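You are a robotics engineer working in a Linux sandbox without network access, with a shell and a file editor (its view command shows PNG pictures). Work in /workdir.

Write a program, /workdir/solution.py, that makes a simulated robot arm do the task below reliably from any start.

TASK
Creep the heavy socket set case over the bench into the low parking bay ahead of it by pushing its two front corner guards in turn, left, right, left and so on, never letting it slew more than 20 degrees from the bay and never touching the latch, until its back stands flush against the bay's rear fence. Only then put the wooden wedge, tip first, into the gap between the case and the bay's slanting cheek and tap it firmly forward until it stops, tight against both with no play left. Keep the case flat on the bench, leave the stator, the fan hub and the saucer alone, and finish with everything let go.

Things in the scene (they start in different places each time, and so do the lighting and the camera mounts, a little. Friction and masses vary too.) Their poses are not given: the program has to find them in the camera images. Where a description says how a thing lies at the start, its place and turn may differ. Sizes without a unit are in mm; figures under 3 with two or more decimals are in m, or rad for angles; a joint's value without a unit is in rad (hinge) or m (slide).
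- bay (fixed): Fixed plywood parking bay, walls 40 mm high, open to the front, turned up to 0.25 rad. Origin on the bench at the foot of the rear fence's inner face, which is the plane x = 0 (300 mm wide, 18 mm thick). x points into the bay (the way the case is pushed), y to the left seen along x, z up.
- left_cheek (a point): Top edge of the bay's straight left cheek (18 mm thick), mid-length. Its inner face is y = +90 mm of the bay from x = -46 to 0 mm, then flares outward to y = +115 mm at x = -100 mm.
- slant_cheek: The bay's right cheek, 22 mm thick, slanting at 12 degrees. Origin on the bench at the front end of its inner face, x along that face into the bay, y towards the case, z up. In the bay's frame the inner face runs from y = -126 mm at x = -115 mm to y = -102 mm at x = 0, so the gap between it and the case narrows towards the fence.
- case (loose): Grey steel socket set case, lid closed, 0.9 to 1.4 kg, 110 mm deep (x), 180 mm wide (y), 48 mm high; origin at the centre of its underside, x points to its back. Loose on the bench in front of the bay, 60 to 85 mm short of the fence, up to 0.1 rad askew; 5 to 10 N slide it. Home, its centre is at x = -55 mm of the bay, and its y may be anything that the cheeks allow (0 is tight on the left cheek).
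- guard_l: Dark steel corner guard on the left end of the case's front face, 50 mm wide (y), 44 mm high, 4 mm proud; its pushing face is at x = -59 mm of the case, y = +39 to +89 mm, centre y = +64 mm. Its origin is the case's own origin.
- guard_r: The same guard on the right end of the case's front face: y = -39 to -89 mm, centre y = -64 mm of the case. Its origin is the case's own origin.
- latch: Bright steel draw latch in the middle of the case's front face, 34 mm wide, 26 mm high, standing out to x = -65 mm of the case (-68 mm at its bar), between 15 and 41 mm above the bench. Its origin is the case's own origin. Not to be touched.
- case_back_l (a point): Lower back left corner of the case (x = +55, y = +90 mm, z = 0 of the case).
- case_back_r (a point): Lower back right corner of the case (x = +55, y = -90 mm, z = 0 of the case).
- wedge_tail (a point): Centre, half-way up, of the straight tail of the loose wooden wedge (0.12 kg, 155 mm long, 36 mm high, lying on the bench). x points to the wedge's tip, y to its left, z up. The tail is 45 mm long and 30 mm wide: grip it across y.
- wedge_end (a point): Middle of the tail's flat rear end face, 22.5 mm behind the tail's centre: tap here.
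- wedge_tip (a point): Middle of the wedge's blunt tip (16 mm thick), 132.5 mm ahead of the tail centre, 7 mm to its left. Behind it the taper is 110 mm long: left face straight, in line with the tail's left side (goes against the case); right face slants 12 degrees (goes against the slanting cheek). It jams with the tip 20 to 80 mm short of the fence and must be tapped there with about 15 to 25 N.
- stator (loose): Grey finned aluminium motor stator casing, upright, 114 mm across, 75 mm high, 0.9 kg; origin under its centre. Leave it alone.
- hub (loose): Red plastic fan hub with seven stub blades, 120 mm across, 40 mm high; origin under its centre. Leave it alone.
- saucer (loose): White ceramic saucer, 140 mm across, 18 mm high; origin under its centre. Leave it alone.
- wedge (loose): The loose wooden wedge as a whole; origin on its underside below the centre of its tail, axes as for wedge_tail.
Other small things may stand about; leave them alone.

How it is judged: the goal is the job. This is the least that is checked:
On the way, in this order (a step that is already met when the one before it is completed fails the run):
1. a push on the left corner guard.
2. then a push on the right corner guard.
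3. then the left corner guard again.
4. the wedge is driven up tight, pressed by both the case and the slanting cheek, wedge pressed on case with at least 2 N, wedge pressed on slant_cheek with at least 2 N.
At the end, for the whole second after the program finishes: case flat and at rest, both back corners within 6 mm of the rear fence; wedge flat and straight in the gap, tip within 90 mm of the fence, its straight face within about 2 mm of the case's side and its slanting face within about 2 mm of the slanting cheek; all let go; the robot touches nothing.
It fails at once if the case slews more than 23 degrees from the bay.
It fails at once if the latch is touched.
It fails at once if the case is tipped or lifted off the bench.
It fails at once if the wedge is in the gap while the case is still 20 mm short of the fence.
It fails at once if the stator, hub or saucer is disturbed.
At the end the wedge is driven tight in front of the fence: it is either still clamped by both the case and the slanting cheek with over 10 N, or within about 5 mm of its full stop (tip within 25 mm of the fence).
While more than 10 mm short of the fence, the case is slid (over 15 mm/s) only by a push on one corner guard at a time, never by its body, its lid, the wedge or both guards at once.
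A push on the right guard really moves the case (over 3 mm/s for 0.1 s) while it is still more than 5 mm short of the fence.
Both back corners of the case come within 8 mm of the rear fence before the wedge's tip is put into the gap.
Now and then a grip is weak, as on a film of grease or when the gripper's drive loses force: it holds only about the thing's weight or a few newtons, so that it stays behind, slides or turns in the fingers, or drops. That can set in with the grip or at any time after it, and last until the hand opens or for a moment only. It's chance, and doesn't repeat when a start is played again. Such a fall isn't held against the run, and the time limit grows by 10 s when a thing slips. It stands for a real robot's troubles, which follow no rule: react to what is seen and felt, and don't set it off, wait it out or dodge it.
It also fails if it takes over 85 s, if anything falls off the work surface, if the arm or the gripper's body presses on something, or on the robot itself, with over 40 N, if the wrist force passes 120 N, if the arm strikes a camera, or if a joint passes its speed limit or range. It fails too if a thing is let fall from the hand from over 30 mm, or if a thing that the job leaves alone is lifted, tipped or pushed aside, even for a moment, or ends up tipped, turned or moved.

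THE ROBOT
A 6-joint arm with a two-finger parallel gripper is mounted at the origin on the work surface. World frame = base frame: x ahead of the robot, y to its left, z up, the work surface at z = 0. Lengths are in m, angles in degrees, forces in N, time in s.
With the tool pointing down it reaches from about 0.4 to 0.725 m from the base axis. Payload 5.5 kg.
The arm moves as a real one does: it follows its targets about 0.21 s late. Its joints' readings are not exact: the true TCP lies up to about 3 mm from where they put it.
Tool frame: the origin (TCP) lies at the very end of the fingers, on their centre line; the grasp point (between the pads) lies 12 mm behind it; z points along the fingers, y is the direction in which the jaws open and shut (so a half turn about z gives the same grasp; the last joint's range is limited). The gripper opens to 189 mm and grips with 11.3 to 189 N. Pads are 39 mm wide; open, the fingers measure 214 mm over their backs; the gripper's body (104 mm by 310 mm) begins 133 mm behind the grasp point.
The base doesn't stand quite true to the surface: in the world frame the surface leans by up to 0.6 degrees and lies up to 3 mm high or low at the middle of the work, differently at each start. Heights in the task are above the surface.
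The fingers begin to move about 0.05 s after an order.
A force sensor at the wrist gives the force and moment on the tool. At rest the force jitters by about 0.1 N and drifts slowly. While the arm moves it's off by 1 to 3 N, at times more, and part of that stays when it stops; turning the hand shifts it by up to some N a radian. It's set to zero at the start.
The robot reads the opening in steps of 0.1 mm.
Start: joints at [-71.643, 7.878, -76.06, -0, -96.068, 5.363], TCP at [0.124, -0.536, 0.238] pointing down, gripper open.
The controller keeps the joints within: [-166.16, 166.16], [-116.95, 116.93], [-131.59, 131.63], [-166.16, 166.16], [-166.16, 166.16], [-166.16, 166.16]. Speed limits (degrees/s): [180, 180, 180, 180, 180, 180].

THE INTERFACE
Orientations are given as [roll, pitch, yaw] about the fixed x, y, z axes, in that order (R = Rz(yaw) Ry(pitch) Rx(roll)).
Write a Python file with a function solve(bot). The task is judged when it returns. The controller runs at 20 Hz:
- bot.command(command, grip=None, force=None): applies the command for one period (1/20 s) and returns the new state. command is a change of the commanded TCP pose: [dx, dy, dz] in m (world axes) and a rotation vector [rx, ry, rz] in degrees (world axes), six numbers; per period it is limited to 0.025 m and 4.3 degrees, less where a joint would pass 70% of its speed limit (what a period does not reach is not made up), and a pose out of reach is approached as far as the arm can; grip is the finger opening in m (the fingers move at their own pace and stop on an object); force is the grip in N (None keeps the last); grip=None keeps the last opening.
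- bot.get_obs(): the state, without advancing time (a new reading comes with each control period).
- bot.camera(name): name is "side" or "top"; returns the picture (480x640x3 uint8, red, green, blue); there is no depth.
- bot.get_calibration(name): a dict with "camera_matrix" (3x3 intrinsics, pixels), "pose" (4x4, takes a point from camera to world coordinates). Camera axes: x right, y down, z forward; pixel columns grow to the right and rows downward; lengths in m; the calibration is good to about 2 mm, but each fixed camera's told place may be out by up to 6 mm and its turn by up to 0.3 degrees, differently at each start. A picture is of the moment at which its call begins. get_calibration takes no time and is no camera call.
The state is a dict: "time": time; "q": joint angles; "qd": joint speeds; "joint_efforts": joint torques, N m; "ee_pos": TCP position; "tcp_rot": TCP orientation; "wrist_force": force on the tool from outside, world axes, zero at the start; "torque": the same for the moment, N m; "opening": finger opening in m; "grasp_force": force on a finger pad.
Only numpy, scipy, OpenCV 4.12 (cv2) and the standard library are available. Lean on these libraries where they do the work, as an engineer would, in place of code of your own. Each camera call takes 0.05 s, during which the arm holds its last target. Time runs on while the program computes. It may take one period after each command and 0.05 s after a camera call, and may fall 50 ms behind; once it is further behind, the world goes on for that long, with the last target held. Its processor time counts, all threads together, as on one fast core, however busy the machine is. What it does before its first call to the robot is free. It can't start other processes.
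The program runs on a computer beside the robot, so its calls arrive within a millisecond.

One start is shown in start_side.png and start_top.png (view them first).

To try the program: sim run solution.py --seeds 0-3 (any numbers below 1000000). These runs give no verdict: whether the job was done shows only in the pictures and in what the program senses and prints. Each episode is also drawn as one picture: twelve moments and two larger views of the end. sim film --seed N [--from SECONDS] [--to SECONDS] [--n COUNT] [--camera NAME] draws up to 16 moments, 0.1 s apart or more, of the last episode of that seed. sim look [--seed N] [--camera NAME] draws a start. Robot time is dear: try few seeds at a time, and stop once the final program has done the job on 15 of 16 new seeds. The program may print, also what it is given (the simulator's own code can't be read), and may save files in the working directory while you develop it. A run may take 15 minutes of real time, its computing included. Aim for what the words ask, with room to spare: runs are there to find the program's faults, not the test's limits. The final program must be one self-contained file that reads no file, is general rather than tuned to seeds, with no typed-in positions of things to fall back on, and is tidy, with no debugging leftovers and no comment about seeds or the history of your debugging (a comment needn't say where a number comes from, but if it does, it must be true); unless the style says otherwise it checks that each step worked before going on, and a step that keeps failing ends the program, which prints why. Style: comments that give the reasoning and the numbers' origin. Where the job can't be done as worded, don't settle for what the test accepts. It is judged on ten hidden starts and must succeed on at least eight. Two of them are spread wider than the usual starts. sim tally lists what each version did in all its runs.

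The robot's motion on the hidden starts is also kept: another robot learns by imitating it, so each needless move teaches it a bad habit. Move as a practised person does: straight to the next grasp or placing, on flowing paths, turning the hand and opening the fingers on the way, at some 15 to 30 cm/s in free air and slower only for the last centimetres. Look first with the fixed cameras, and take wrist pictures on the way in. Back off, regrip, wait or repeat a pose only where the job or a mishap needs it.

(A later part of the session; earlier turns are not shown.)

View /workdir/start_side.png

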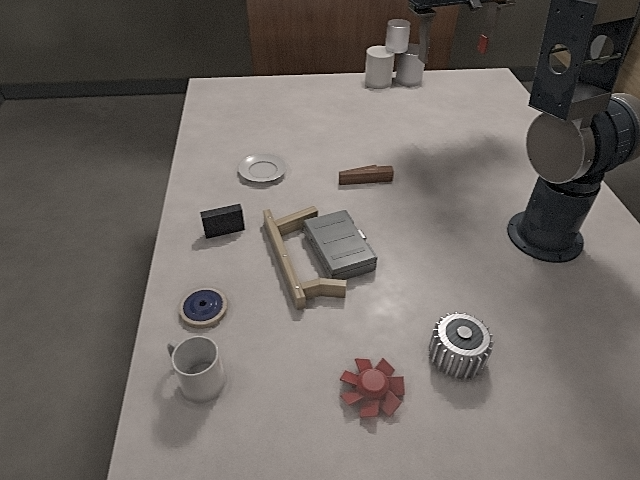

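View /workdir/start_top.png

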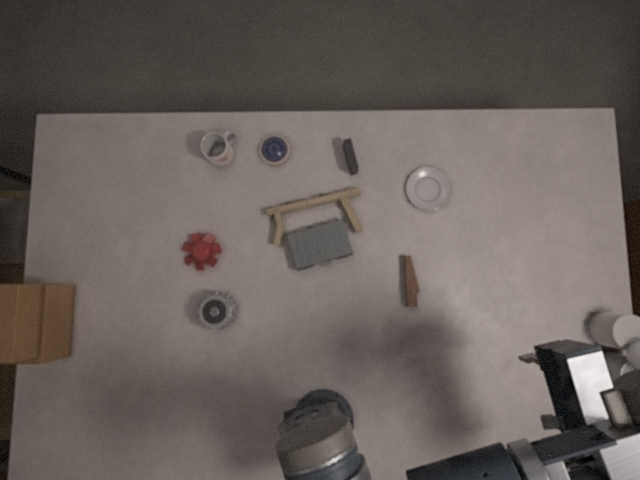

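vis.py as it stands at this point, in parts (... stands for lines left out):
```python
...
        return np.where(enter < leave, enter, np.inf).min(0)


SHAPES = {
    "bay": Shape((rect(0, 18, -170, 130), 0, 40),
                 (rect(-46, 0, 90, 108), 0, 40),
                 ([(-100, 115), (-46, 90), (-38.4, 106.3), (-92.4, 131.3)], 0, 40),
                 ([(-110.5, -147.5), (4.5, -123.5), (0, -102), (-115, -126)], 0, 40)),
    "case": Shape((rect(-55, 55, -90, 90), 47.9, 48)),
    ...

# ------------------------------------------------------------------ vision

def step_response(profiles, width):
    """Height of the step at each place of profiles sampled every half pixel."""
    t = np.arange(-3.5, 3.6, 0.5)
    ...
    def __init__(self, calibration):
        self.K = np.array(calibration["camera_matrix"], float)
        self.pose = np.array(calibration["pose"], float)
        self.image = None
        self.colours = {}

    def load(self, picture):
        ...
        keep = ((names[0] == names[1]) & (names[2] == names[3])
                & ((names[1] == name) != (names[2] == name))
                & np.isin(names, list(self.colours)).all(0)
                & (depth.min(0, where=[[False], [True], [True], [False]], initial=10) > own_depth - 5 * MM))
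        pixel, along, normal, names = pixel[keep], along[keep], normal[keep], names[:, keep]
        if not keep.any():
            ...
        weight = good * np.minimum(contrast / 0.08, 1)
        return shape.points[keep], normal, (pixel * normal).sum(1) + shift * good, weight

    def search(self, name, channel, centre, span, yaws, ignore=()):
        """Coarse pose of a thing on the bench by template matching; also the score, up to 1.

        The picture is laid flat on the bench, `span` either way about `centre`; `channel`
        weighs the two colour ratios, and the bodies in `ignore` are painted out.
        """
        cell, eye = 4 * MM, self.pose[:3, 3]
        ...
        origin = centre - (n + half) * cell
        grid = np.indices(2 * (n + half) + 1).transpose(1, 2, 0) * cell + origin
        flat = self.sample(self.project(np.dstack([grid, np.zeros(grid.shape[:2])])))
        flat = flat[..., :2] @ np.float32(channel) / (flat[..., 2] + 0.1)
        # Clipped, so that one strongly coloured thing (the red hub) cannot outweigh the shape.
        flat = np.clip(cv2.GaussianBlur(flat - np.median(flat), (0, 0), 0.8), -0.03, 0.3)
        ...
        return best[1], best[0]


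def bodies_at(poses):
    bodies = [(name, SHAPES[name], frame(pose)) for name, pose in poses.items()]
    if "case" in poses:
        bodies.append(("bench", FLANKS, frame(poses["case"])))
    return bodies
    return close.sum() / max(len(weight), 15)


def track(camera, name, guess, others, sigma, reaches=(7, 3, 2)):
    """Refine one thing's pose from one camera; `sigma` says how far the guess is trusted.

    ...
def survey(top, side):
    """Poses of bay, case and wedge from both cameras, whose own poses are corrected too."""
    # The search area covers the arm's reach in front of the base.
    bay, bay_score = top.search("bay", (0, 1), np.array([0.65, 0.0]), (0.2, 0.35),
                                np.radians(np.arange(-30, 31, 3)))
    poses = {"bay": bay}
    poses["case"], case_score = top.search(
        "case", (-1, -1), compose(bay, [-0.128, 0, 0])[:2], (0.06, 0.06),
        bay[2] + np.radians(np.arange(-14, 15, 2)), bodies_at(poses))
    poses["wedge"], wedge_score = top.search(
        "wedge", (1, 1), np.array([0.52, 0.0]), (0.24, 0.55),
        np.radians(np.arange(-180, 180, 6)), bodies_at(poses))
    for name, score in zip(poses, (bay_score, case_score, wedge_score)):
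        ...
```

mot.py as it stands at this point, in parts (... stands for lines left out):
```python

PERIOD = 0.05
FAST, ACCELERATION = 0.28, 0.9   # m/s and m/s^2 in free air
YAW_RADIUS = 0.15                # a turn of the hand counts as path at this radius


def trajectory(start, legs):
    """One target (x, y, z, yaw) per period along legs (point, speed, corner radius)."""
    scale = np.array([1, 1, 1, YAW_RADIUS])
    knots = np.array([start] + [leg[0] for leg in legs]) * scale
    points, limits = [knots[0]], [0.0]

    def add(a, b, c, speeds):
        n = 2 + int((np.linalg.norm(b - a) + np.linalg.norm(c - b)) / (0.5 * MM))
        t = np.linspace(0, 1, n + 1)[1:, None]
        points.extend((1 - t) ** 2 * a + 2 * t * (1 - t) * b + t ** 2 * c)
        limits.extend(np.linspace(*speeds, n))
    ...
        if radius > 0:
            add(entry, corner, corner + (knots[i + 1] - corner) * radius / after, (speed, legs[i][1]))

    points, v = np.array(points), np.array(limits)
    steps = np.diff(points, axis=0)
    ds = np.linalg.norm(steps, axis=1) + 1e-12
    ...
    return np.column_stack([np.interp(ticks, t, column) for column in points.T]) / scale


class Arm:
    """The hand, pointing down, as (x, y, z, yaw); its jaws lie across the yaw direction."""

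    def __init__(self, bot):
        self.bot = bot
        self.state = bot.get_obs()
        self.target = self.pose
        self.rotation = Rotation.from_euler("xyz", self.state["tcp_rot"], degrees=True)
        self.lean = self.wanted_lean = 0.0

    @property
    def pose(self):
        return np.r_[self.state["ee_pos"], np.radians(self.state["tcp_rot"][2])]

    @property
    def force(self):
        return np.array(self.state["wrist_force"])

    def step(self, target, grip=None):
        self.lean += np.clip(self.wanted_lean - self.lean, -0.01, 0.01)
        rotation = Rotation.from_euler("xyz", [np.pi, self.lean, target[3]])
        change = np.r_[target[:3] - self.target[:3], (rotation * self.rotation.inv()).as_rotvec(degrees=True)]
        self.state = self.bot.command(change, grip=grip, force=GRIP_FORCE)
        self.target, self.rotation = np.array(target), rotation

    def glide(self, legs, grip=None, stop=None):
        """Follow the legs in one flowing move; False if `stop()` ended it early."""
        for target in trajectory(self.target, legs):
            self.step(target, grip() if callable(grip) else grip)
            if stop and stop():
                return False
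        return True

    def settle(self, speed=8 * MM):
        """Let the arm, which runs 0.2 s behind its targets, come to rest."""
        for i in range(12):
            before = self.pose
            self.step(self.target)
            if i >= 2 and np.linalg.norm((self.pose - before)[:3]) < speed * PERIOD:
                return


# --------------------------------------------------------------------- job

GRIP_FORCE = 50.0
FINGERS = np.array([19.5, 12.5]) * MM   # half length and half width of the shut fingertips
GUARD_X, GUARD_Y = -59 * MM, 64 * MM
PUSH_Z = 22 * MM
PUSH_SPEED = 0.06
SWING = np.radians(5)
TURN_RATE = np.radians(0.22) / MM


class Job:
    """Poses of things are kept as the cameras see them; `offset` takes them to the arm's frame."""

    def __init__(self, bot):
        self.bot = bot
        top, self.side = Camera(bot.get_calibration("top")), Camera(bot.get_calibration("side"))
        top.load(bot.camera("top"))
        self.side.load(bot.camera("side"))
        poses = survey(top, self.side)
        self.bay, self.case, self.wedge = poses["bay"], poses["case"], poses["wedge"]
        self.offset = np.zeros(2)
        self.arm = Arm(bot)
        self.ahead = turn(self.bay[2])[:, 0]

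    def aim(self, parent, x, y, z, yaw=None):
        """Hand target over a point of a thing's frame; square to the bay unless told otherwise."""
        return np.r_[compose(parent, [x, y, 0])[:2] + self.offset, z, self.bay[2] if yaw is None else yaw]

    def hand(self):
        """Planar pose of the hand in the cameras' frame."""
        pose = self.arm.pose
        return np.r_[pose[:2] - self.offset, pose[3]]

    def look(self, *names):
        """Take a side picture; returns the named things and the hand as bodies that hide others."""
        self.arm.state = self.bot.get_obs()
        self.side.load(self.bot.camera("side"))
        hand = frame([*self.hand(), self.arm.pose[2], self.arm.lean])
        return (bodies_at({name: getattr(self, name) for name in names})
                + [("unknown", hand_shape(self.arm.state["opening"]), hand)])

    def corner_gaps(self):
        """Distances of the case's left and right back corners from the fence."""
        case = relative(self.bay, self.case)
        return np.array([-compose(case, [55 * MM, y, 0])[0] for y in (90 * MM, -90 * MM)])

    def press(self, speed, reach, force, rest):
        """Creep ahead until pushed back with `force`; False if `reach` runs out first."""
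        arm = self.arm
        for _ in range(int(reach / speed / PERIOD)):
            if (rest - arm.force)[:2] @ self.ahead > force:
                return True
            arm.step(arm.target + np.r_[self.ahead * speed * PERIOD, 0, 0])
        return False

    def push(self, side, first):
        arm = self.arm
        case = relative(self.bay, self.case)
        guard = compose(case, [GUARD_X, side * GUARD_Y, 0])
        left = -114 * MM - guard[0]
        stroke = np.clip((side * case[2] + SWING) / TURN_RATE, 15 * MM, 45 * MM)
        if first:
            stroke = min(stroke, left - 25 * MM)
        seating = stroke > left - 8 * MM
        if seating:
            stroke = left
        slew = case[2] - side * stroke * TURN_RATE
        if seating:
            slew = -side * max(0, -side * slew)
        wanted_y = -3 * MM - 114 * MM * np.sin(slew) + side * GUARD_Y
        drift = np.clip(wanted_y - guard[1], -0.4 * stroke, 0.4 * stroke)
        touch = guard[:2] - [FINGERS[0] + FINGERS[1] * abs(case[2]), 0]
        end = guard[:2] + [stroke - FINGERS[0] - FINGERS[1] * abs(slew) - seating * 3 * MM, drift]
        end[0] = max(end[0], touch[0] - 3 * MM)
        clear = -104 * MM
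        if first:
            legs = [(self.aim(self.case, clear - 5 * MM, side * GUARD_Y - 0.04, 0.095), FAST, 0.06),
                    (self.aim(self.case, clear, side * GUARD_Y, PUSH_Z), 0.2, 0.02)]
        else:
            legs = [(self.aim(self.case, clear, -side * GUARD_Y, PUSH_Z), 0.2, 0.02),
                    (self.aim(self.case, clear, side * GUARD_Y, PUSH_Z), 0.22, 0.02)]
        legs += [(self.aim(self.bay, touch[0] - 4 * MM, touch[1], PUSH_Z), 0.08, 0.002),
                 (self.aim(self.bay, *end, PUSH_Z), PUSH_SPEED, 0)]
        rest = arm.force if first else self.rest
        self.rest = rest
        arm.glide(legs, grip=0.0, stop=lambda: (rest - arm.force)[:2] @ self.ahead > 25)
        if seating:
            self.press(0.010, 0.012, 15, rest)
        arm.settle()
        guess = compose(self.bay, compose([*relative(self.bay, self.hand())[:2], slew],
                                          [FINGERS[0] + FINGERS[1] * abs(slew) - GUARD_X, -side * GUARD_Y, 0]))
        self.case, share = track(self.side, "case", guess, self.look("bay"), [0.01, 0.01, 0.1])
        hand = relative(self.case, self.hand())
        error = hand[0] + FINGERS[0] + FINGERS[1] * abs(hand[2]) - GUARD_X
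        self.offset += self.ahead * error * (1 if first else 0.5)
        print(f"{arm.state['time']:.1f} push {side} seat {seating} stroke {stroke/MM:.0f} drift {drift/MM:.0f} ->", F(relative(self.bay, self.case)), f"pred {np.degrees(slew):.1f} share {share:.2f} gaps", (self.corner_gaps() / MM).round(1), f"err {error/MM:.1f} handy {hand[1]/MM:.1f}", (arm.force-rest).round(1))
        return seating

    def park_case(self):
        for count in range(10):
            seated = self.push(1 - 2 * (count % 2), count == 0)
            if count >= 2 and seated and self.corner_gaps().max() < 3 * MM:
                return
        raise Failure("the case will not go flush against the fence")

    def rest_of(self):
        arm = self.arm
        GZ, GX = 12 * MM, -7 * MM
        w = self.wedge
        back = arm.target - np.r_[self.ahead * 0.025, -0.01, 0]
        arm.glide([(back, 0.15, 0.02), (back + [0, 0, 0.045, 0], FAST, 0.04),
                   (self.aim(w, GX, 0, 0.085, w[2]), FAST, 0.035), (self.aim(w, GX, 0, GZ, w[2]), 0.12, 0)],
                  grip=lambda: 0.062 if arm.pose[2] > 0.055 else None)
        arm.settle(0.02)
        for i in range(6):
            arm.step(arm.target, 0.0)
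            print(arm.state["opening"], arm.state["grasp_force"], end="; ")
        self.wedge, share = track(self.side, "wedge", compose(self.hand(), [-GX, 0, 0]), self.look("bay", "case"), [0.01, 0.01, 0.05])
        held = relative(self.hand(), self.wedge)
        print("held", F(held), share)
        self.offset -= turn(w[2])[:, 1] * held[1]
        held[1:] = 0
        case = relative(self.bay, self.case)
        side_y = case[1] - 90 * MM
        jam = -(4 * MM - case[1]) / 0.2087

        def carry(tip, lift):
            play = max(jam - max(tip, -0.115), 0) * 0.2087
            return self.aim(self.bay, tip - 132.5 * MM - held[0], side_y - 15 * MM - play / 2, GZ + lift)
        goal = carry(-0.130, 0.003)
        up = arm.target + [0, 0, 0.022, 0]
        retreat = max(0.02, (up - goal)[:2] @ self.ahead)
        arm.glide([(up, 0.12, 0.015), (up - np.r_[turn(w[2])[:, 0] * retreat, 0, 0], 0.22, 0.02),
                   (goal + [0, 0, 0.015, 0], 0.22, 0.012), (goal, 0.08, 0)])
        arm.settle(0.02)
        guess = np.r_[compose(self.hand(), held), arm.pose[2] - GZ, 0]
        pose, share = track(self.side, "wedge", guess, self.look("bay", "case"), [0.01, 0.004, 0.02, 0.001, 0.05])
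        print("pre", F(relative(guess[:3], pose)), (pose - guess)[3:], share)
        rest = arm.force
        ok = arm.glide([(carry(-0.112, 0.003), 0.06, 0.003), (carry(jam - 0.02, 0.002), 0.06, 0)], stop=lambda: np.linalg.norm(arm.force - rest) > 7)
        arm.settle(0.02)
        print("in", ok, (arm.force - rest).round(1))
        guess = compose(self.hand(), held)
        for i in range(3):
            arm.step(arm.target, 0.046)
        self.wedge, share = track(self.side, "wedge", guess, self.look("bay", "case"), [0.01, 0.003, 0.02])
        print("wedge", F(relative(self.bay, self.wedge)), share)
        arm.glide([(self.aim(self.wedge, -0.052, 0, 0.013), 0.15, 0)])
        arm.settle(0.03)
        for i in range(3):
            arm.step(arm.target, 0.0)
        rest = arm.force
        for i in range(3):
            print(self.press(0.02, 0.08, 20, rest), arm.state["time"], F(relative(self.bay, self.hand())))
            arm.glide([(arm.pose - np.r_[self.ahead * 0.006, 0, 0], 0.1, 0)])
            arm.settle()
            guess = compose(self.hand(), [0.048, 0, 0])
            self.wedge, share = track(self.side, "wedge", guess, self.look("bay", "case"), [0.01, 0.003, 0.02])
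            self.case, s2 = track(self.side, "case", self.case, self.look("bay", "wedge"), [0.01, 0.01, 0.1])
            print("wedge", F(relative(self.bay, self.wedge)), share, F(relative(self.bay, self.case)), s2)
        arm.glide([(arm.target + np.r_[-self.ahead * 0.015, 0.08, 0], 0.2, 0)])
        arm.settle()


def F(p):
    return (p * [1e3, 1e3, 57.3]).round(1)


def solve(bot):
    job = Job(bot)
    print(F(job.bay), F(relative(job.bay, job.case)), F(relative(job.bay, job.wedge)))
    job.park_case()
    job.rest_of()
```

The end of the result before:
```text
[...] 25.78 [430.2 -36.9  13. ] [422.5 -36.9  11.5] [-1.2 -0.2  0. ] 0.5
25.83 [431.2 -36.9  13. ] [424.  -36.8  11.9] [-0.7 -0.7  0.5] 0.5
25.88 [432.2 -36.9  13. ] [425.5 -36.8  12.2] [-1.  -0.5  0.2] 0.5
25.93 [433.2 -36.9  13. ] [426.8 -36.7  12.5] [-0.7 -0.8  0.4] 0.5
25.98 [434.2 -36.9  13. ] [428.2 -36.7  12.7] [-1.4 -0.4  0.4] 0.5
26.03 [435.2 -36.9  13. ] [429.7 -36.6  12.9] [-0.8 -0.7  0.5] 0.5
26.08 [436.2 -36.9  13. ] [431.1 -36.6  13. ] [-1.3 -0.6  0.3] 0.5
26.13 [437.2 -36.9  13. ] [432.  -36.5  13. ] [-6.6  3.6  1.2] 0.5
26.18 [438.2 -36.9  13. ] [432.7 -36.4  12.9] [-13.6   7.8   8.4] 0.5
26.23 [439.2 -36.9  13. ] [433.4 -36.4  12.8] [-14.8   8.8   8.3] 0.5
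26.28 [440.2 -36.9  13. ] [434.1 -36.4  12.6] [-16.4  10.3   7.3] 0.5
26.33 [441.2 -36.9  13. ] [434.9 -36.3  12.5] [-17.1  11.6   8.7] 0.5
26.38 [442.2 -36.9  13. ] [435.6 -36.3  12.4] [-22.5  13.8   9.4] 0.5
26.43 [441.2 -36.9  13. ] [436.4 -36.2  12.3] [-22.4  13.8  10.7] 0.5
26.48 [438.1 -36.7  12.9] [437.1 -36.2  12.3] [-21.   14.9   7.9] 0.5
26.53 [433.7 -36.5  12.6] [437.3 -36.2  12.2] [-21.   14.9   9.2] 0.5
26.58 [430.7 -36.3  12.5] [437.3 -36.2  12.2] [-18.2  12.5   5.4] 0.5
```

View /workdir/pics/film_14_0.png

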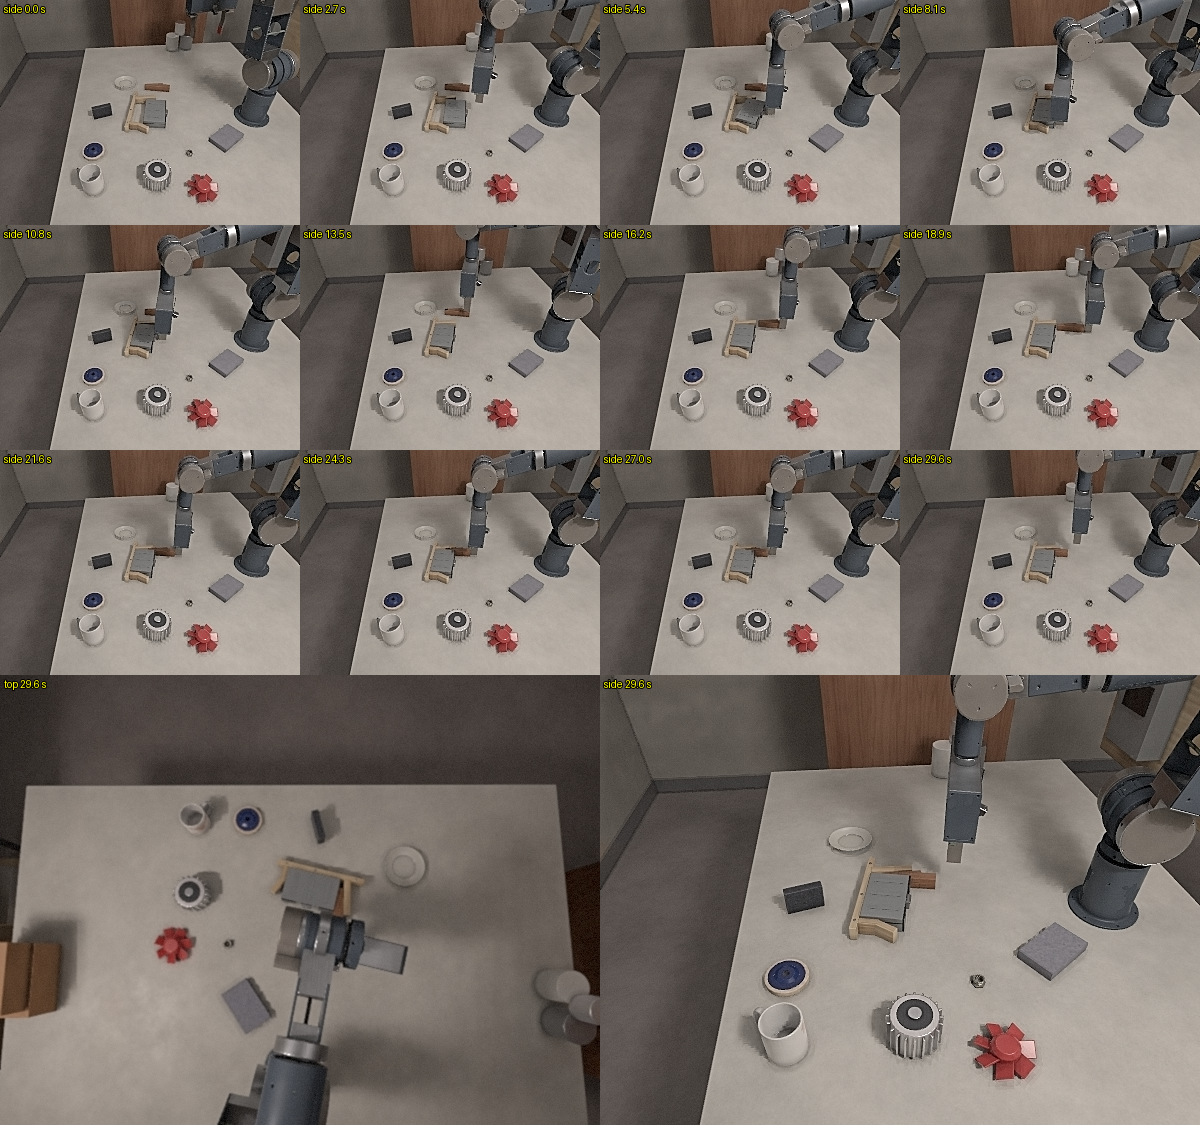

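```bash
cd /workdir; python3 - <<'E'
s=open('vis.py').read()
s='''"""Creep the socket set case into its bay by its corner guards, then wedge it tight.

Both fixed cameras find bay, case and wedge before the arm moves. After that the arm hides
the work from above, so the side camera checks each step and the wrist force ends the pushes
and taps. Sizes of things come from the task's description unless a comment says otherwise.
"""
'''+s
s=s.replace('''

SHAPES = {
''','''
    def clearance(self, T, points):
        """Least distance of the points from the shape's upright faces (negative inside)."""
        walls = self.planes[:, :4]
        local = apply(np.linalg.inv(T), points)
        return (walls[..., :3] @ local.T + walls[..., 3:]).max(1).min()


SHAPES = {
    # Fence, left cheek, its flare, slanting cheek. The fence's ends are as the pictures show them.
''')
s=s.replace("reaches=(7, 3, 2)):","reaches=(9, 5, 3, 2)):")
s=s.replace('''& (depth.min(0, where=[[False], [True], [True], [False]], initial=10) > own_depth - 5 * MM))''','''& (depth[1:3].min(0) > own_depth - 5 * MM))''')
s=s.replace("        self.image = None\n","        self.image = None\n")
s=s.replace('''def bodies_at(poses):
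''','''def bodies_at(poses):
    """(name, shape, frame) of each thing; the name says which colour to expect."""
''')
open('vis.py','w').write(s)
m=open('mot.py').read()
m=m[:m.index('class Arm:')]
m=m.replace('''    scale = np.array''','''    scale = np.array''').replace('''    points, v = np.array(points)''','''    # Speed is limited in the bends, then by the acceleration from the start and to the end.
    points, v = np.array(points)''').replace('''    def add(a, b, c, speeds):
''','''    def add(a, b, c, speeds):
        """Append the parabola from a to c whose tangents meet in b."""
''')
m=m.replace("YAW_RADIUS = 0.15                # a turn of the hand counts as path at this radius\n","""YAW_RADIUS = 0.15                # a turn of the hand counts as path at this radius
GRIP_FORCE = 30.0                # ample for the 1.2 N wedge, even held by its tail
""")
m+='''class Arm:
    """The hand, pointing down, as (x, y, z, yaw); its jaws lie across the yaw direction."""

    def __init__(self, bot, lean):
        self.bot = bot
        self.state = bot.get_obs()
        self.target = self.pose
        self.rotation = Rotation.from_euler("xyz", self.state["tcp_rot"], degrees=True)
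        self.lean, self.working_lean = 0.0, lean

    @property
    def pose(self):
        return np.r_[self.state["ee_pos"], np.radians(self.state["tcp_rot"][2])]

    @property
    def force(self):
        return np.array(self.state["wrist_force"])

    def step(self, target, grip=None):
        self.lean = min(self.lean + 0.005, self.working_lean)   # eased in during the first move
        rotation = Rotation.from_euler("xyz", [np.pi, self.lean, target[3]])
        change = np.r_[target[:3] - self.target[:3],
                       (rotation * self.rotation.inv()).as_rotvec(degrees=True)]
        self.state = self.bot.command(change, grip=grip, force=GRIP_FORCE)
        self.target, self.rotation = np.array(target), rotation

    def glide(self, legs, grip=None, stop=None):
        """Follow the legs in one flowing move; False if `stop()` ended it early.

        `grip` is an opening, or a function that gives one (or None) along the way.
        """
        for target in trajectory(self.target, legs):
            self.step(target, grip() if callable(grip) else grip)
            if stop and stop():
                return False
        return True

    def wait(self, done, periods=15, grip=None):
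        """Hold the target until `done()`; False if that does not come."""
        for _ in range(periods):
            self.step(self.target, grip)
            if done():
                return True
        return False

    def arrive(self, within):
        """Let the arm, which runs 0.2 s behind its targets, catch up."""
        self.wait(lambda: np.linalg.norm((self.pose - self.target)[:3]) < within, 10)


# --------------------------------------------------------------------- job

FINGER_X, FINGER_Y = 19.5 * MM, 12.5 * MM   # half sizes of the shut fingertips
GUARD_X, GUARD_Y = -59 * MM, 64 * MM        # middle of the left guard's face, on the case
HOME_X = -55 * MM                           # the parked case's centre, in the bay
HOME_Y = -2 * MM                            # near the left cheek, so that the gap stays wide
CLEAR_X = -104 * MM                         # fingers pass 16 mm in front of the latch
PUSH_Z = 22 * MM                            # fingertips half-way up the guard
SWING = np.radians(6)                       # slew that each push aims for; 20 degrees are allowed
# A push (dx, dy) at the point (px, py) turns a sliding body by
# (px dy - py dx) / (c^2 + px^2 + py^2); c = 62 mm fits the turn measured on this case.
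TURN_AREA = (62 * MM) ** 2 + GUARD_X ** 2 + GUARD_Y ** 2

TIP_X, END_X, HALF_TAIL = 132.5 * MM, -22.5 * MM, 15 * MM   # on the wedge
SLANT = 24 / 115                            # the gap's narrowing per unit of length
MOUTH_X = -115 * MM                         # where the gap begins
GRIP_X = -7 * MM                            # keeps the pads 10 mm behind the taper's shoulder
GRIP_Z = 12 * MM                            # clears a bench that lies high and leans
OPEN = 62 * MM                              # 16 mm either side of the tail
HOP_Z = 75 * MM                             # fingertips clear the 48 mm case

# The arm gives about 1 mm per 5.5 N and stops late: at this speed the force peaks some
# 5 to 9 N above the one that ends a press.
CREEP = 12 * MM
SEAT_FORCE, TAP_FORCE = 13.0, 17.0
# On reversing, joint friction raises the hand by about 3 mm. Backing off downwards keeps
# the fingers, which stick to what they press, from lifting it.
DIP = 3 * MM


def jam_x(case_y):
    """Where the 16 mm tip meets both sides; the gap is 12 mm at the fence with the case at y = 0."""
    return (case_y - 4 * MM) / SLANT


class Job:
    """Things' poses are kept as the cameras see them; `offset` takes them to the arm's frame."""

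    def __init__(self, bot):
        self.bot = bot
        top, self.side = Camera(bot.get_calibration("top")), Camera(bot.get_calibration("side"))
        top.load(bot.camera("top"))
        self.side.load(bot.camera("side"))
        poses = survey(top, self.side)
        self.bay, self.case, self.wedge = poses["bay"], poses["case"], poses["wedge"]
        self.offset = np.zeros(2)
        self.ahead = np.r_[turn(self.bay[2])[:, 0], 0, 0]
        self.unloaded = np.zeros(3)   # the force reading while nothing is touched
        # The elbow's limit keeps an upright hand 0.32 m from the base axis. The work needs room
        # up to 0.27 m before the fence; if that is closer, the wrist (0.42 m up) leans outward.
        nearest = min(np.hypot(*compose(self.bay, [-0.27, y, 0])[:2]) for y in (-0.17, -0.1, 0, 0.07))
        self.arm = Arm(bot, lean=np.clip((0.335 - nearest) / 0.42, 0, 0.25))

    # -- aiming and sensing

    def aim(self, parent, x, y, z, yaw=None):
        """Hand target over a point of a thing's frame; square to the bay unless told otherwise."""
        return np.r_[compose(parent, [x, y, 0])[:2] + self.offset, z, self.bay[2] if yaw is None else yaw]

    def hand(self, pose=None):
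        """Planar pose of the hand (or of a hand target) in the cameras' frame."""
        pose = self.arm.pose if pose is None else pose
        return np.r_[pose[:2] - self.offset, pose[3]]

    def load(self):
        """Force on the hand along the bay's axes."""
        force = self.arm.force - self.unloaded
        return np.r_[turn(-self.bay[2]) @ force[:2], force[2]]

    def look(self):
        """Take a side picture and note what the hand hides in it."""
        self.arm.state = self.bot.get_obs()
        self.side.load(self.bot.camera("side"))
        self.hand_body = ("unknown", hand_shape(self.arm.state["opening"]),
                          frame([*self.hand(), self.arm.pose[2], self.arm.lean]))

    def others(self, name):
        poses = {"bay": self.bay, "case": self.case, "wedge": self.wedge}
        del poses[name]
        return bodies_at(poses) + [self.hand_body]

    def fit(self, name, guess, sigma=(0.01, 0.01, 0.1)):
        """A thing's pose in the last picture, or None if it is not near the guess."""
        pose, share = track(self.side, name, guess, self.others(name), sigma)
        return pose if share > 0.55 else None

    def find(self, name, guess, span, yaws):
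        """A thing's pose in the last picture: near the guess, or else searched for about it."""
        pose = self.fit(name, guess)
        if pose is None:
            rough, _ = self.side.search(name, CHANNELS[name], guess[:2], (span, span),
                                        guess[2] + np.radians(yaws), self.others(name))
            pose = self.fit(name, rough)
        return pose

    def press(self, force, reach):
        """Creep ahead until pushed back with `force`; False if `reach` runs out first."""
        for _ in range(int(reach / (CREEP * PERIOD))):
            load = self.load()
            if -load[0] > force:
                return True
            # The fingers stick to what they push, so they yield to forces across the push;
            # the gains are small enough for the arm's lag, and the first 2 N may be sensor error.
            across = (load[1:] - np.clip(load[1:], -2, 2)) * [0.04 * MM, 0.015 * MM]
            move = np.r_[turn(self.bay[2]) @ [CREEP * PERIOD, across[0]], across[1], 0]
            self.arm.step(self.arm.target + move)
        return False

    def back_off(self, distance):
        """Leg that draws the fingers straight back from what they press."""
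        pose = np.r_[self.arm.pose[:3], self.arm.target[3]]
        return pose - self.ahead * distance - [0, 0, DIP, 0], 0.15, 4 * MM

    # -- parking the case

    def corner_gaps(self):
        """Distances of the case's two back corners from the fence."""
        case = relative(self.bay, self.case)
        return np.array([-compose(case, [55 * MM, y, 0])[0] for y in (90 * MM, -90 * MM)])

    def plan_push(self, side, first):
        """Start and end of the fingers' stroke in the bay, the slew expected, and whether it seats."""
        case = relative(self.bay, self.case)
        guard = compose(case, [GUARD_X, side * GUARD_Y, 0])[:2]
        remaining = HOME_X + GUARD_X - guard[0]
        # The guard follows the fingers, so aiming it at its home steers the case sideways.
        drift = np.clip(HOME_Y + side * GUARD_Y - guard[1], -8 * MM, 8 * MM)
        stroke = ((side * case[2] + SWING) * TURN_AREA + side * GUARD_X * drift) / GUARD_Y
        stroke = np.clip(stroke, 15 * MM, 50 * MM)
        if first:   # leave a real push for the left guard's second turn
            stroke = min(stroke, remaining - 25 * MM)
        seats = stroke > remaining - 8 * MM
        if seats:
            stroke = max(remaining, 0)
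        drift = np.clip(drift, -0.3 * stroke, 0.3 * stroke)
        slew = case[2] + (GUARD_X * drift - side * GUARD_Y * stroke) / TURN_AREA
        if seats:   # the other corner cannot get ahead of one that is on the fence
            slew = side * min(side * slew, 0)
        start = guard - [FINGER_X + FINGER_Y * abs(case[2]) + 5 * MM, 0]
        end = guard + [stroke - FINGER_X - FINGER_Y * abs(slew) - seats * 2 * MM, drift]
        return start, end, slew, seats

    def push(self, side, first):
        """Push the left (+1) or right (-1) guard; True if that corner was pressed on the fence."""
        arm = self.arm
        start, end, slew, seats = self.plan_push(side, first)
        behind = self.aim(self.case, CLEAR_X, side * GUARD_Y, PUSH_Z)
        if first:   # swing round the base, well above the things on the bench
            above = self.aim(self.case, CLEAR_X - 5 * MM, side * GUARD_Y - 0.03, 0.1)
            midway = (arm.target + above) / 2
            midway[:2] *= max(1, 0.45 / np.hypot(*midway[:2]))
            legs = [(midway, FAST, 0.25), (above, FAST, 0.06), (behind, 0.2, 0.02)]
        else:       # round the latch in a U
            legs = [self.back_off(10 * MM),
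                    (self.aim(self.case, CLEAR_X, -side * GUARD_Y, PUSH_Z - DIP), 0.2, 0.02),
                    (behind, 0.24, 0.02)]
        legs += [(self.aim(self.bay, *start, PUSH_Z), 0.08, 2 * MM),
                 (self.aim(self.bay, *end, PUSH_Z), 0.06, 0)]

        def blocked():
            at_this_guard = side * relative(self.bay, self.hand())[1] > 0
            return at_this_guard and -self.load()[0] > 20   # twice the most that sliding takes

        free = arm.glide(legs, grip=0.0, stop=blocked)
        if seats:
            seats = self.press(SEAT_FORCE, 20 * MM)
        elif free:
            arm.arrive(1 * MM)

        self.look()
        fingers = np.r_[self.hand()[:2], self.bay[2] + slew]
        guess = compose(fingers, [FINGER_X - GUARD_X, -side * GUARD_Y, 0])
        case = self.find("case", guess, 0.04, np.arange(-15, 16, 3))
        if case is None:
            raise Failure("lost sight of the case")
        self.case = case
        if abs(relative(self.bay, case)[2]) > np.radians(17):
            raise Failure("the case has slewed too far")
        if free and not seats:
            # The fingers rest on the guard: that ties the cameras to the arm along the bay.
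            x, _, askew = relative(case, self.hand())
            error = x + FINGER_X + FINGER_Y * abs(askew) + 24 * MM * arm.lean - GUARD_X
            self.offset += self.ahead[:2] * error * (1 if first else 0.5)
        return seats

    def park_case(self):
        seated = 0
        for count in range(12):
            seated = seated + 1 if self.push((-1) ** count, count == 0) else 0
            # The picture is good to about 1.5 mm; it gets more benefit of the doubt
            # once both corners in turn have been felt on the fence.
            if count >= 2 and seated and self.corner_gaps().max() < (1.5 if seated == 1 else 3.5) * MM:
                return
        raise Failure("the case will not go flush against the fence")

    # -- putting the wedge in

    def tip(self):
        """Pose of the wedge's tip in the bay."""
        return compose(relative(self.bay, self.wedge), [TIP_X, 7 * MM, 0])

    def in_gap(self):
        x, y, yaw = self.tip()
        return x > MOUTH_X + 15 * MM and -0.126 < y < -0.09 and abs(yaw) < np.radians(13)

    def holding(self):
        return abs(self.arm.state["opening"] - 2 * HALF_TAIL) < 4 * MM

    def grip_wedge(self, legs):
        """Take the wedge by its tail, after `legs`; returns how far ahead of the hand it sits."""
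        arm = self.arm
        yaw = self.bay[2] + wrap(self.wedge[2] - self.bay[2])
        if abs(yaw) > np.radians(120):
            raise Failure("the wedge points at the robot; the wrist cannot turn it round")
        here = legs[-1][0] if legs else arm.target
        grasp = self.aim(self.wedge, GRIP_X, 0, GRIP_Z, yaw)
        if here[2] < HOP_Z - 5 * MM:
            legs = legs + [(np.r_[here[:2], HOP_Z, here[3]], 0.22, 0.025)]
        arm.glide(legs + [(np.r_[grasp[:2], HOP_Z + 0.01, yaw], FAST, 0.03), (grasp, 0.13, 0)],
                  grip=lambda: OPEN if arm.pose[2] > 52 * MM else None)
        arm.arrive(4 * MM)
        arm.wait(lambda: arm.state["grasp_force"] > GRIP_FORCE / 2, 7, grip=0.0)
        if not self.holding():
            return None
        self.look()
        wedge = self.fit("wedge", compose(self.hand(), [-GRIP_X, 0, 0]))
        if wedge is None:
            return None
        # The jaws have centred the wedge: that ties the cameras to the arm across it.
        self.wedge = wedge
        x, y, _ = relative(self.hand(), wedge)
        self.offset -= turn(yaw)[:, 1] * y
        return x

    def carry_legs(self, goal):
        """Way to the gap's mouth: low and round the cheek's end if that is free, else over it."""
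        start = self.arm.target
        for lift in (22 * MM, 60 * MM):   # the first clears the saucer, the second the case
            z = start[2] + lift
            legs = [(np.r_[start[:2], z, start[3]], 0.13, 14 * MM)]
            if relative(self.hand(goal), self.hand(start))[1] < -0.08:
                legs.append((self.aim(self.hand(goal), 0, -0.06, z), 0.25, 0.04))
            legs += [(np.r_[goal[:2], z, goal[3]], 0.15, 10 * MM), (goal, 0.08, 0)]
            held = relative(self.hand(start), self.wedge)
            swept = np.vstack([apply(frame(compose(self.hand(target), held)), SHAPES["wedge"].points[::3])
                               for target in trajectory(start, legs)[::2]])
            if min(SHAPES["bay"].clearance(frame(self.bay), swept),
                   FLANKS.clearance(frame(self.case), swept)) > 5 * MM:
                break
        return legs

    def insert_wedge(self, held):
        """Carry the wedge into the gap, stopping at any mishap. Returns the height to let go at."""
        arm = self.arm
        bench = arm.pose[2]   # the hand's height with the wedge on the bench
        case_y = relative(self.bay, self.case)[1]

        def at(tip_x, lift):
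            """Hand target with the tip in the middle of the gap."""
            play = SLANT * (jam_x(case_y) - max(tip_x, MOUTH_X))
            return self.aim(self.bay, tip_x - TIP_X - held, case_y - 90 * MM - HALF_TAIL - play / 2,
                            bench + lift)

        def mishap(limit):
            if self.holding():
                self.wedge = compose(self.hand(), [held, 0, 0])
            return not self.holding() or np.linalg.norm(self.load()) > limit

        # 8 mm up, since the leaning bench may be some 4 mm higher here than where the wedge lay.
        self.unloaded = arm.force * [1, 1, 0]
        if not arm.glide(self.carry_legs(at(MOUTH_X - 15 * MM, 8 * MM)), stop=lambda: mishap(12)):
            return bench
        arm.arrive(5 * MM)

        # A last look shows whether the wedge has slid or drooped, and how high it is.
        self.look()
        guess = np.r_[compose(self.hand(), [held, 0, 0]), arm.pose[2] - bench, 0]
        seen = self.fit("wedge", guess, (0.01, 0.003, 0.02, 0.005, 0.05))
        if seen is None:
            return bench
        self.wedge = seen[:3]
        held, aside, askew = relative(self.hand(), self.wedge)
        if held > 25 * MM or max(abs(askew), abs(seen[4])) > np.radians(5) or mishap(12):
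            return bench
        self.offset -= turn(self.bay[2])[:, 1] * aside
        bench = arm.pose[2] - seen[3]

        # Stop with 3 mm of play, so that the stiff hand does not shove the case.
        self.unloaded = arm.force
        if arm.glide([(at(MOUTH_X, 7 * MM), 0.07, 4 * MM), (at(jam_x(case_y) - 15 * MM, 2 * MM), 0.08, 0)],
                     stop=lambda: mishap(7)):
            arm.arrive(3 * MM)
            mishap(7)
        return bench

    def release_wedge(self, bench):
        """Let the wedge go close above the bench, and see where it lies."""
        arm = self.arm
        if self.holding() and arm.pose[2] > bench + 7 * MM:
            self.unloaded = arm.force
            arm.glide([(np.r_[arm.target[:2], bench + 3 * MM, arm.target[3]], 0.04, 0)],
                      stop=lambda: self.load()[2] > 6)
        if self.holding():
            arm.wait(lambda: arm.state["opening"] > 42 * MM, grip=50 * MM)
            self.look()
            wedge = self.fit("wedge", self.wedge)
            if wedge is not None:
                self.wedge = wedge
                return
        for z in (HOP_Z, 2 * HOP_Z):   # it has got away: lift the hand for a clear view
            arm.glide([(np.r_[arm.target[:2], z, arm.target[3]], 0.2, 0)],
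                      grip=lambda: OPEN if arm.pose[2] > 40 * MM else None)
            arm.arrive(5 * MM)
            self.look()
            wedge = self.find("wedge", self.wedge, 0.15, np.arange(-90, 91, 6))
            if wedge is not None:
                self.wedge = wedge
                return
        raise Failure("the wedge got away and is not to be seen lying flat on the bench")

    def place_wedge(self):
        legs = [self.back_off(10 * MM), (self.arm.pose - self.ahead * 0.025, 0.2, 10 * MM)]
        for _ in range(5):
            held = self.grip_wedge(legs)
            self.release_wedge(GRIP_Z if held is None else self.insert_wedge(held))
            if self.in_gap():
                return
            print("The wedge is not in the gap; taking it again.")
            legs = []
        raise Failure("the wedge could not be carried into the gap")

    # -- tapping it tight

    def tap_wedge(self):
        arm = self.arm
        reach = END_X - FINGER_X - 24 * MM * arm.lean   # hand on the wedge's frame, touching its end
        behind = self.aim(self.wedge, reach - 10 * MM, 0, GRIP_Z + DIP)
        legs = [(behind, 0.15, 0)]
        if arm.pose[2] > 40 * MM:
            legs.insert(0, (np.r_[behind[:2], arm.target[2], behind[3]], FAST, 0.02))
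        arm.glide(legs)
        arm.wait(lambda: relative(self.wedge, self.hand())[0] < reach - 3 * MM)
        arm.wait(lambda: arm.state["opening"] < 25 * MM, grip=0.0)
        self.unloaded = arm.force

        # The wedge slides freely until shortly before it jams.
        case_y = relative(self.bay, self.case)[1]
        tip_x = max(jam_x(case_y) - 5 * MM, self.tip()[0])
        legs = [(self.aim(self.bay, tip_x - TIP_X + reach, case_y - 90 * MM - HALF_TAIL, GRIP_Z + DIP), 0.04, 0)]
        force, last = TAP_FORCE, -np.inf
        for _ in range(10):
            arm.glide(legs, stop=lambda: arm.target @ self.ahead > arm.pose @ self.ahead
                      and -self.load()[0] > force / 2)
            if not self.press(force, 70 * MM):
                raise Failure("the wedge offers no resistance to the tap")
            contact = np.r_[arm.pose[:2], GRIP_Z + DIP, arm.target[3]]
            if contact @ self.ahead < last + 0.7 * MM:   # this tap has not moved it
                tip_x = relative(self.bay, self.hand())[0] - reach + TIP_X
                # Short of the full stop, the case may still give sideways to a firmer tap.
                if tip_x > jam_x(0) - 4 * MM or force > TAP_FORCE:
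                    return
                force += 6
            last = contact @ self.ahead
            legs = [self.back_off(8 * MM), (contact, 0.04, 0)]
        raise Failure("the wedge does not come to a stop")

    def withdraw(self):
        """Leave the wedge's end, and check the result with the hand out of the way."""
        arm = self.arm
        guess = compose(self.hand(), [FINGER_X - END_X, 0, 0])
        away = arm.pose - self.ahead * 0.025 + [0, 0, HOP_Z, 0]
        arm.glide([self.back_off(15 * MM), (away, 0.2, 0)])
        arm.arrive(3 * MM)
        self.look()
        self.wedge = self.fit("wedge", guess, (0.01, 0.003, 0.02))
        if self.wedge is None or not self.in_gap() or self.tip()[0] < -85 * MM:
            raise Failure("the wedge is not seen to be home in the gap")
        self.case = self.fit("case", self.case)
        if self.case is None or self.corner_gaps().max() > 5 * MM:
            raise Failure("the case is not seen to be still flush against the fence")
        print(f"Done: the case's back corners are within {self.corner_gaps().max() / MM:.1f} mm "
              f"of the fence, the wedge's tip is {-self.tip()[0] / MM:.1f} mm from it.")


def solve(bot):
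    try:
        job = Job(bot)
        job.park_case()
        job.place_wedge()
        job.tap_wedge()
        job.withdraw()
    except Failure as reason:
        print(f"Stopped: {reason}.")
'''
open('mot.py','w').write(m)
s=open('vis.py').read()
s=s.replace('def search(self, name, channel, centre','def search(self, name, centre').replace('np.float32(channel)','np.float32(CHANNELS[name])')
s=s.replace('"bay", (0, 1), ','"bay", ').replace('"case", (-1, -1), ','"case", ').replace('"wedge", (1, 1), ','"wedge", ')
s=s.replace('''about `centre`; `channel`
        weighs the two colour ratios, and the bodies in `ignore` are painted out.''','''about `centre`, and the bodies
        in `ignore` are painted out.''')
s=s.replace('''def step_response''','''# Weights of R-G and G-B that bring out each thing: yellowish, bluish grey and brown.
CHANNELS = {"bay": (0, 1), "case": (-1, -1), "wedge": (1, 1)}


def step_response''')
open('vis.py','w').write(s)
m=open('mot.py').read().replace("search(name, CHANNELS[name], guess","search(name, guess");open('mot.py','w').write(m)
E
cat >> wrap.txt <<'E'


def F(p):
    p = np.array(p, float); return (p * [1e3, 1e3, 57.3, 1e3, 57.3][:len(p)]).round(1).tolist()
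def _spy(name, fn):
    orig = getattr(Job, name)
    def w(self, *a, **k):
        r = orig(self, *a, **k); print("%.1f" % self.arm.state["time"], name, *fn(self, r, *a)); return r
    setattr(Job, name, w)
_spy("__init__", lambda s, r, *a: (F(s.bay), F(relative(s.bay, s.case)), F(relative(s.bay, s.wedge)), "lean %.1f" % np.degrees(s.arm.working_lean)))
_spy("push", lambda s, r, *a: (a[0], r, F(relative(s.bay, s.case)), (s.corner_gaps() * 1e3).round(1), "hand", F(relative(s.case, s.hand())), "off", F(s.offset), s.load().round(1), "sh %.2f" % _sh[0]))
_spy("grip_wedge", lambda s, r, *a: (r, "off", F(s.offset), "z %.1f" % (s.arm.pose[2] * 1e3), "sh %.2f" % _sh[0]))
_spy("insert_wedge", lambda s, r, *a: ("bench %.1f" % (r * 1e3), "off", F(s.offset), F(s.tip()), s.load().round(1), _sh[1], "sh %.2f" % _sh[0]))
_spy("release_wedge", lambda s, r, *a: (F(s.tip()), "sh %.2f" % _sh[0]))
_p = Job.press
def _press(s, f, r):
    x = _p(s, f, r)
    if f > 15: print("%.1f" % s.arm.state["time"], "tap", f, F(relative(s.bay, s.hand()) + [.1745, 0, 0]), s.load().round(1))
    return x
Job.press = _press
_spy("withdraw", lambda s, r, *a: (F(s.tip()), F(relative(s.bay, s.case))))
_sh = [0, 0]; _track = track
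def track(c, n, g, *a):
    p, sh = _track(c, n, g, *a); _sh[:] = sh, F(p - g); return p, sh
E
cat > mk.sh <<'E'
cat vis.py mot.py > solution.py; cat solution.py wrap.txt > dev.py
E
sh mk.sh; sim run dev.py --seeds 0-1
```

```text
seed 0: ran (22.61 s, 0.16 s of it while the program computed)
  peaks (forces smoothed over 0.04 s; joint_speed as a share of its limit): {'wrist_N': 37.23, 'joint_speed': 0.21}
  printed:
    0.3 __init__ [646.6, -76.4, -13.9] [-120.0, -6.5, 2.6] [-165.2, -256.1, -2.0] lean 0.0
    4.3 push 1 False [-108.6, -9.6, -5.5] [45.3 62.4] hand [-79.7, 63.0, 5.4] off [-1.1, 0.3] [-2.1 -0.3 -1.5] sh 0.83
    6.7 push -1 False [-79.9, -0.5, 2.3] [28.7 21.3] hand [-79.7, -62.8, -2.3] off [-1.7, 0.4] [-3.5 -2.  -1.9] sh 0.93
    8.8 push 1 True [-61.5, -8.8, -5.1] [-1.3 14.7] hand [-80.9, 63.1, 5.1] off [-1.7, 0.4] [-15.    0.3   8.4] sh 0.86
    10.8 push -1 True [-55.5, -3.6, -0.4] [-0.1  1.1] hand [-78.5, -63.5, 0.5] off [-1.7, 0.4] [-15.4   1.8  10.3] sh 0.85
    13.3 grip_wedge 0.006507694008436436 off [-2.1, -0.9] z 13.0 sh 1.00
    16.3 insert_wedge bench 13.6 off [-2.2, -1.3] [-54.0, -103.4, -0.0] [ 0.8 -0.8 -0. ] [0.9, 0.2, -0.1, -0.6, -0.7] sh 1.00
    16.5 release_wedge [-53.6, -104.8, -0.2] sh 0.60
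    20.1 tap 17.0 [-21.1, -106.5, 0.1] [-17.6   9.8  13.4]
    20.1 tap 17.0 [-20.9, -106.3, 0.1] [-27.7   7.   24.6]
    Done: the case's back corners are within 1.8 mm of the fence, the wedge's tip is 19.4 mm from it.
    21.3 withdraw [-19.4, -99.0, 0.0] [-55.9, 1.2, -0.6]
    /workdir/data/r_15951082113.pkl
seed 1: ran (28.73 s, 0.08 s of it while the program computed)
  peaks (forces smoothed over 0.04 s; joint_speed as a share of its limit): {'wrist_N': 42.5, 'joint_speed': 0.25}
  printed:
    0.2 __init__ [581.8, 230.5, 12.7] [-131.2, -9.9, -1.0] [-364.9, -450.4, 1.0] lean 0.0
    4.8 push 1 False [-120.9, -13.0, -6.3] [56.4 76.1] hand [-79.9, 64.1, 6.3] off [-2.6, -0.6] [-1.2  1.6 -1.7] sh 0.60
    7.2 push -1 False [-89.7, -1.0, 2.5] [38.6 30.9] hand [-79.0, -62.1, -2.5] off [-2.6, -0.6] [-2.7 -1.  -2.5] sh 0.87
    9.3 push 1 False [-74.9, -7.6, -5.6] [11.3 28.9] hand [-79.7, 61.8, 5.6] off [-2.6, -0.6] [-1.3  2.1 -1.9] sh 0.79
    11.7 push -1 True [-55.9, -1.1, 1.5] [ 3.3 -1.5] hand [-78.1, -63.3, -1.5] off [-2.6, -0.6] [-17.    2.   10.3] sh 0.89
    13.8 push 1 True [-50.7, -3.4, -1.6] [-6.7 -1.8] hand [-82.2, 63.4, 1.6] off [-2.6, -0.6] [-14.3   7.6   8.3] sh 0.84
    17.6 grip_wedge 0.005704090869704975 off [-2.0, -3.0] z 13.0 sh 1.00
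    21.3 insert_wedge bench 13.9 off [-1.9, -3.2] [-52.4, -103.6, 0.0] [-0.2 -3.5  0.6] [1.1, 0.5, -0.1, -0.9, -0.2] sh 0.97
    22.3 release_wedge [-49.0, -102.4, -0.5] sh 0.90
    26.2 tap 17.0 [-18.2, -107.6, 0.1] [-23.6  13.9  16.9]
    26.2 tap 17.0 [-18.0, -107.6, 0.1] [-27.9  15.6  22. ]
    Done: the case's back corners are within 0.2 mm of the fence, the wedge's tip is 18.1 mm from it.
    27.4 withdraw [-18.1, -98.7, 0.1] [-53.6, 1.6, -1.0]
    /workdir/data/r_15951081879.pkl
seed 0 drawn, picture: /workdir/pics/film_16_0.png
seed 1 drawn, picture: /workdir/pics/film_16_1.png
2 run
```

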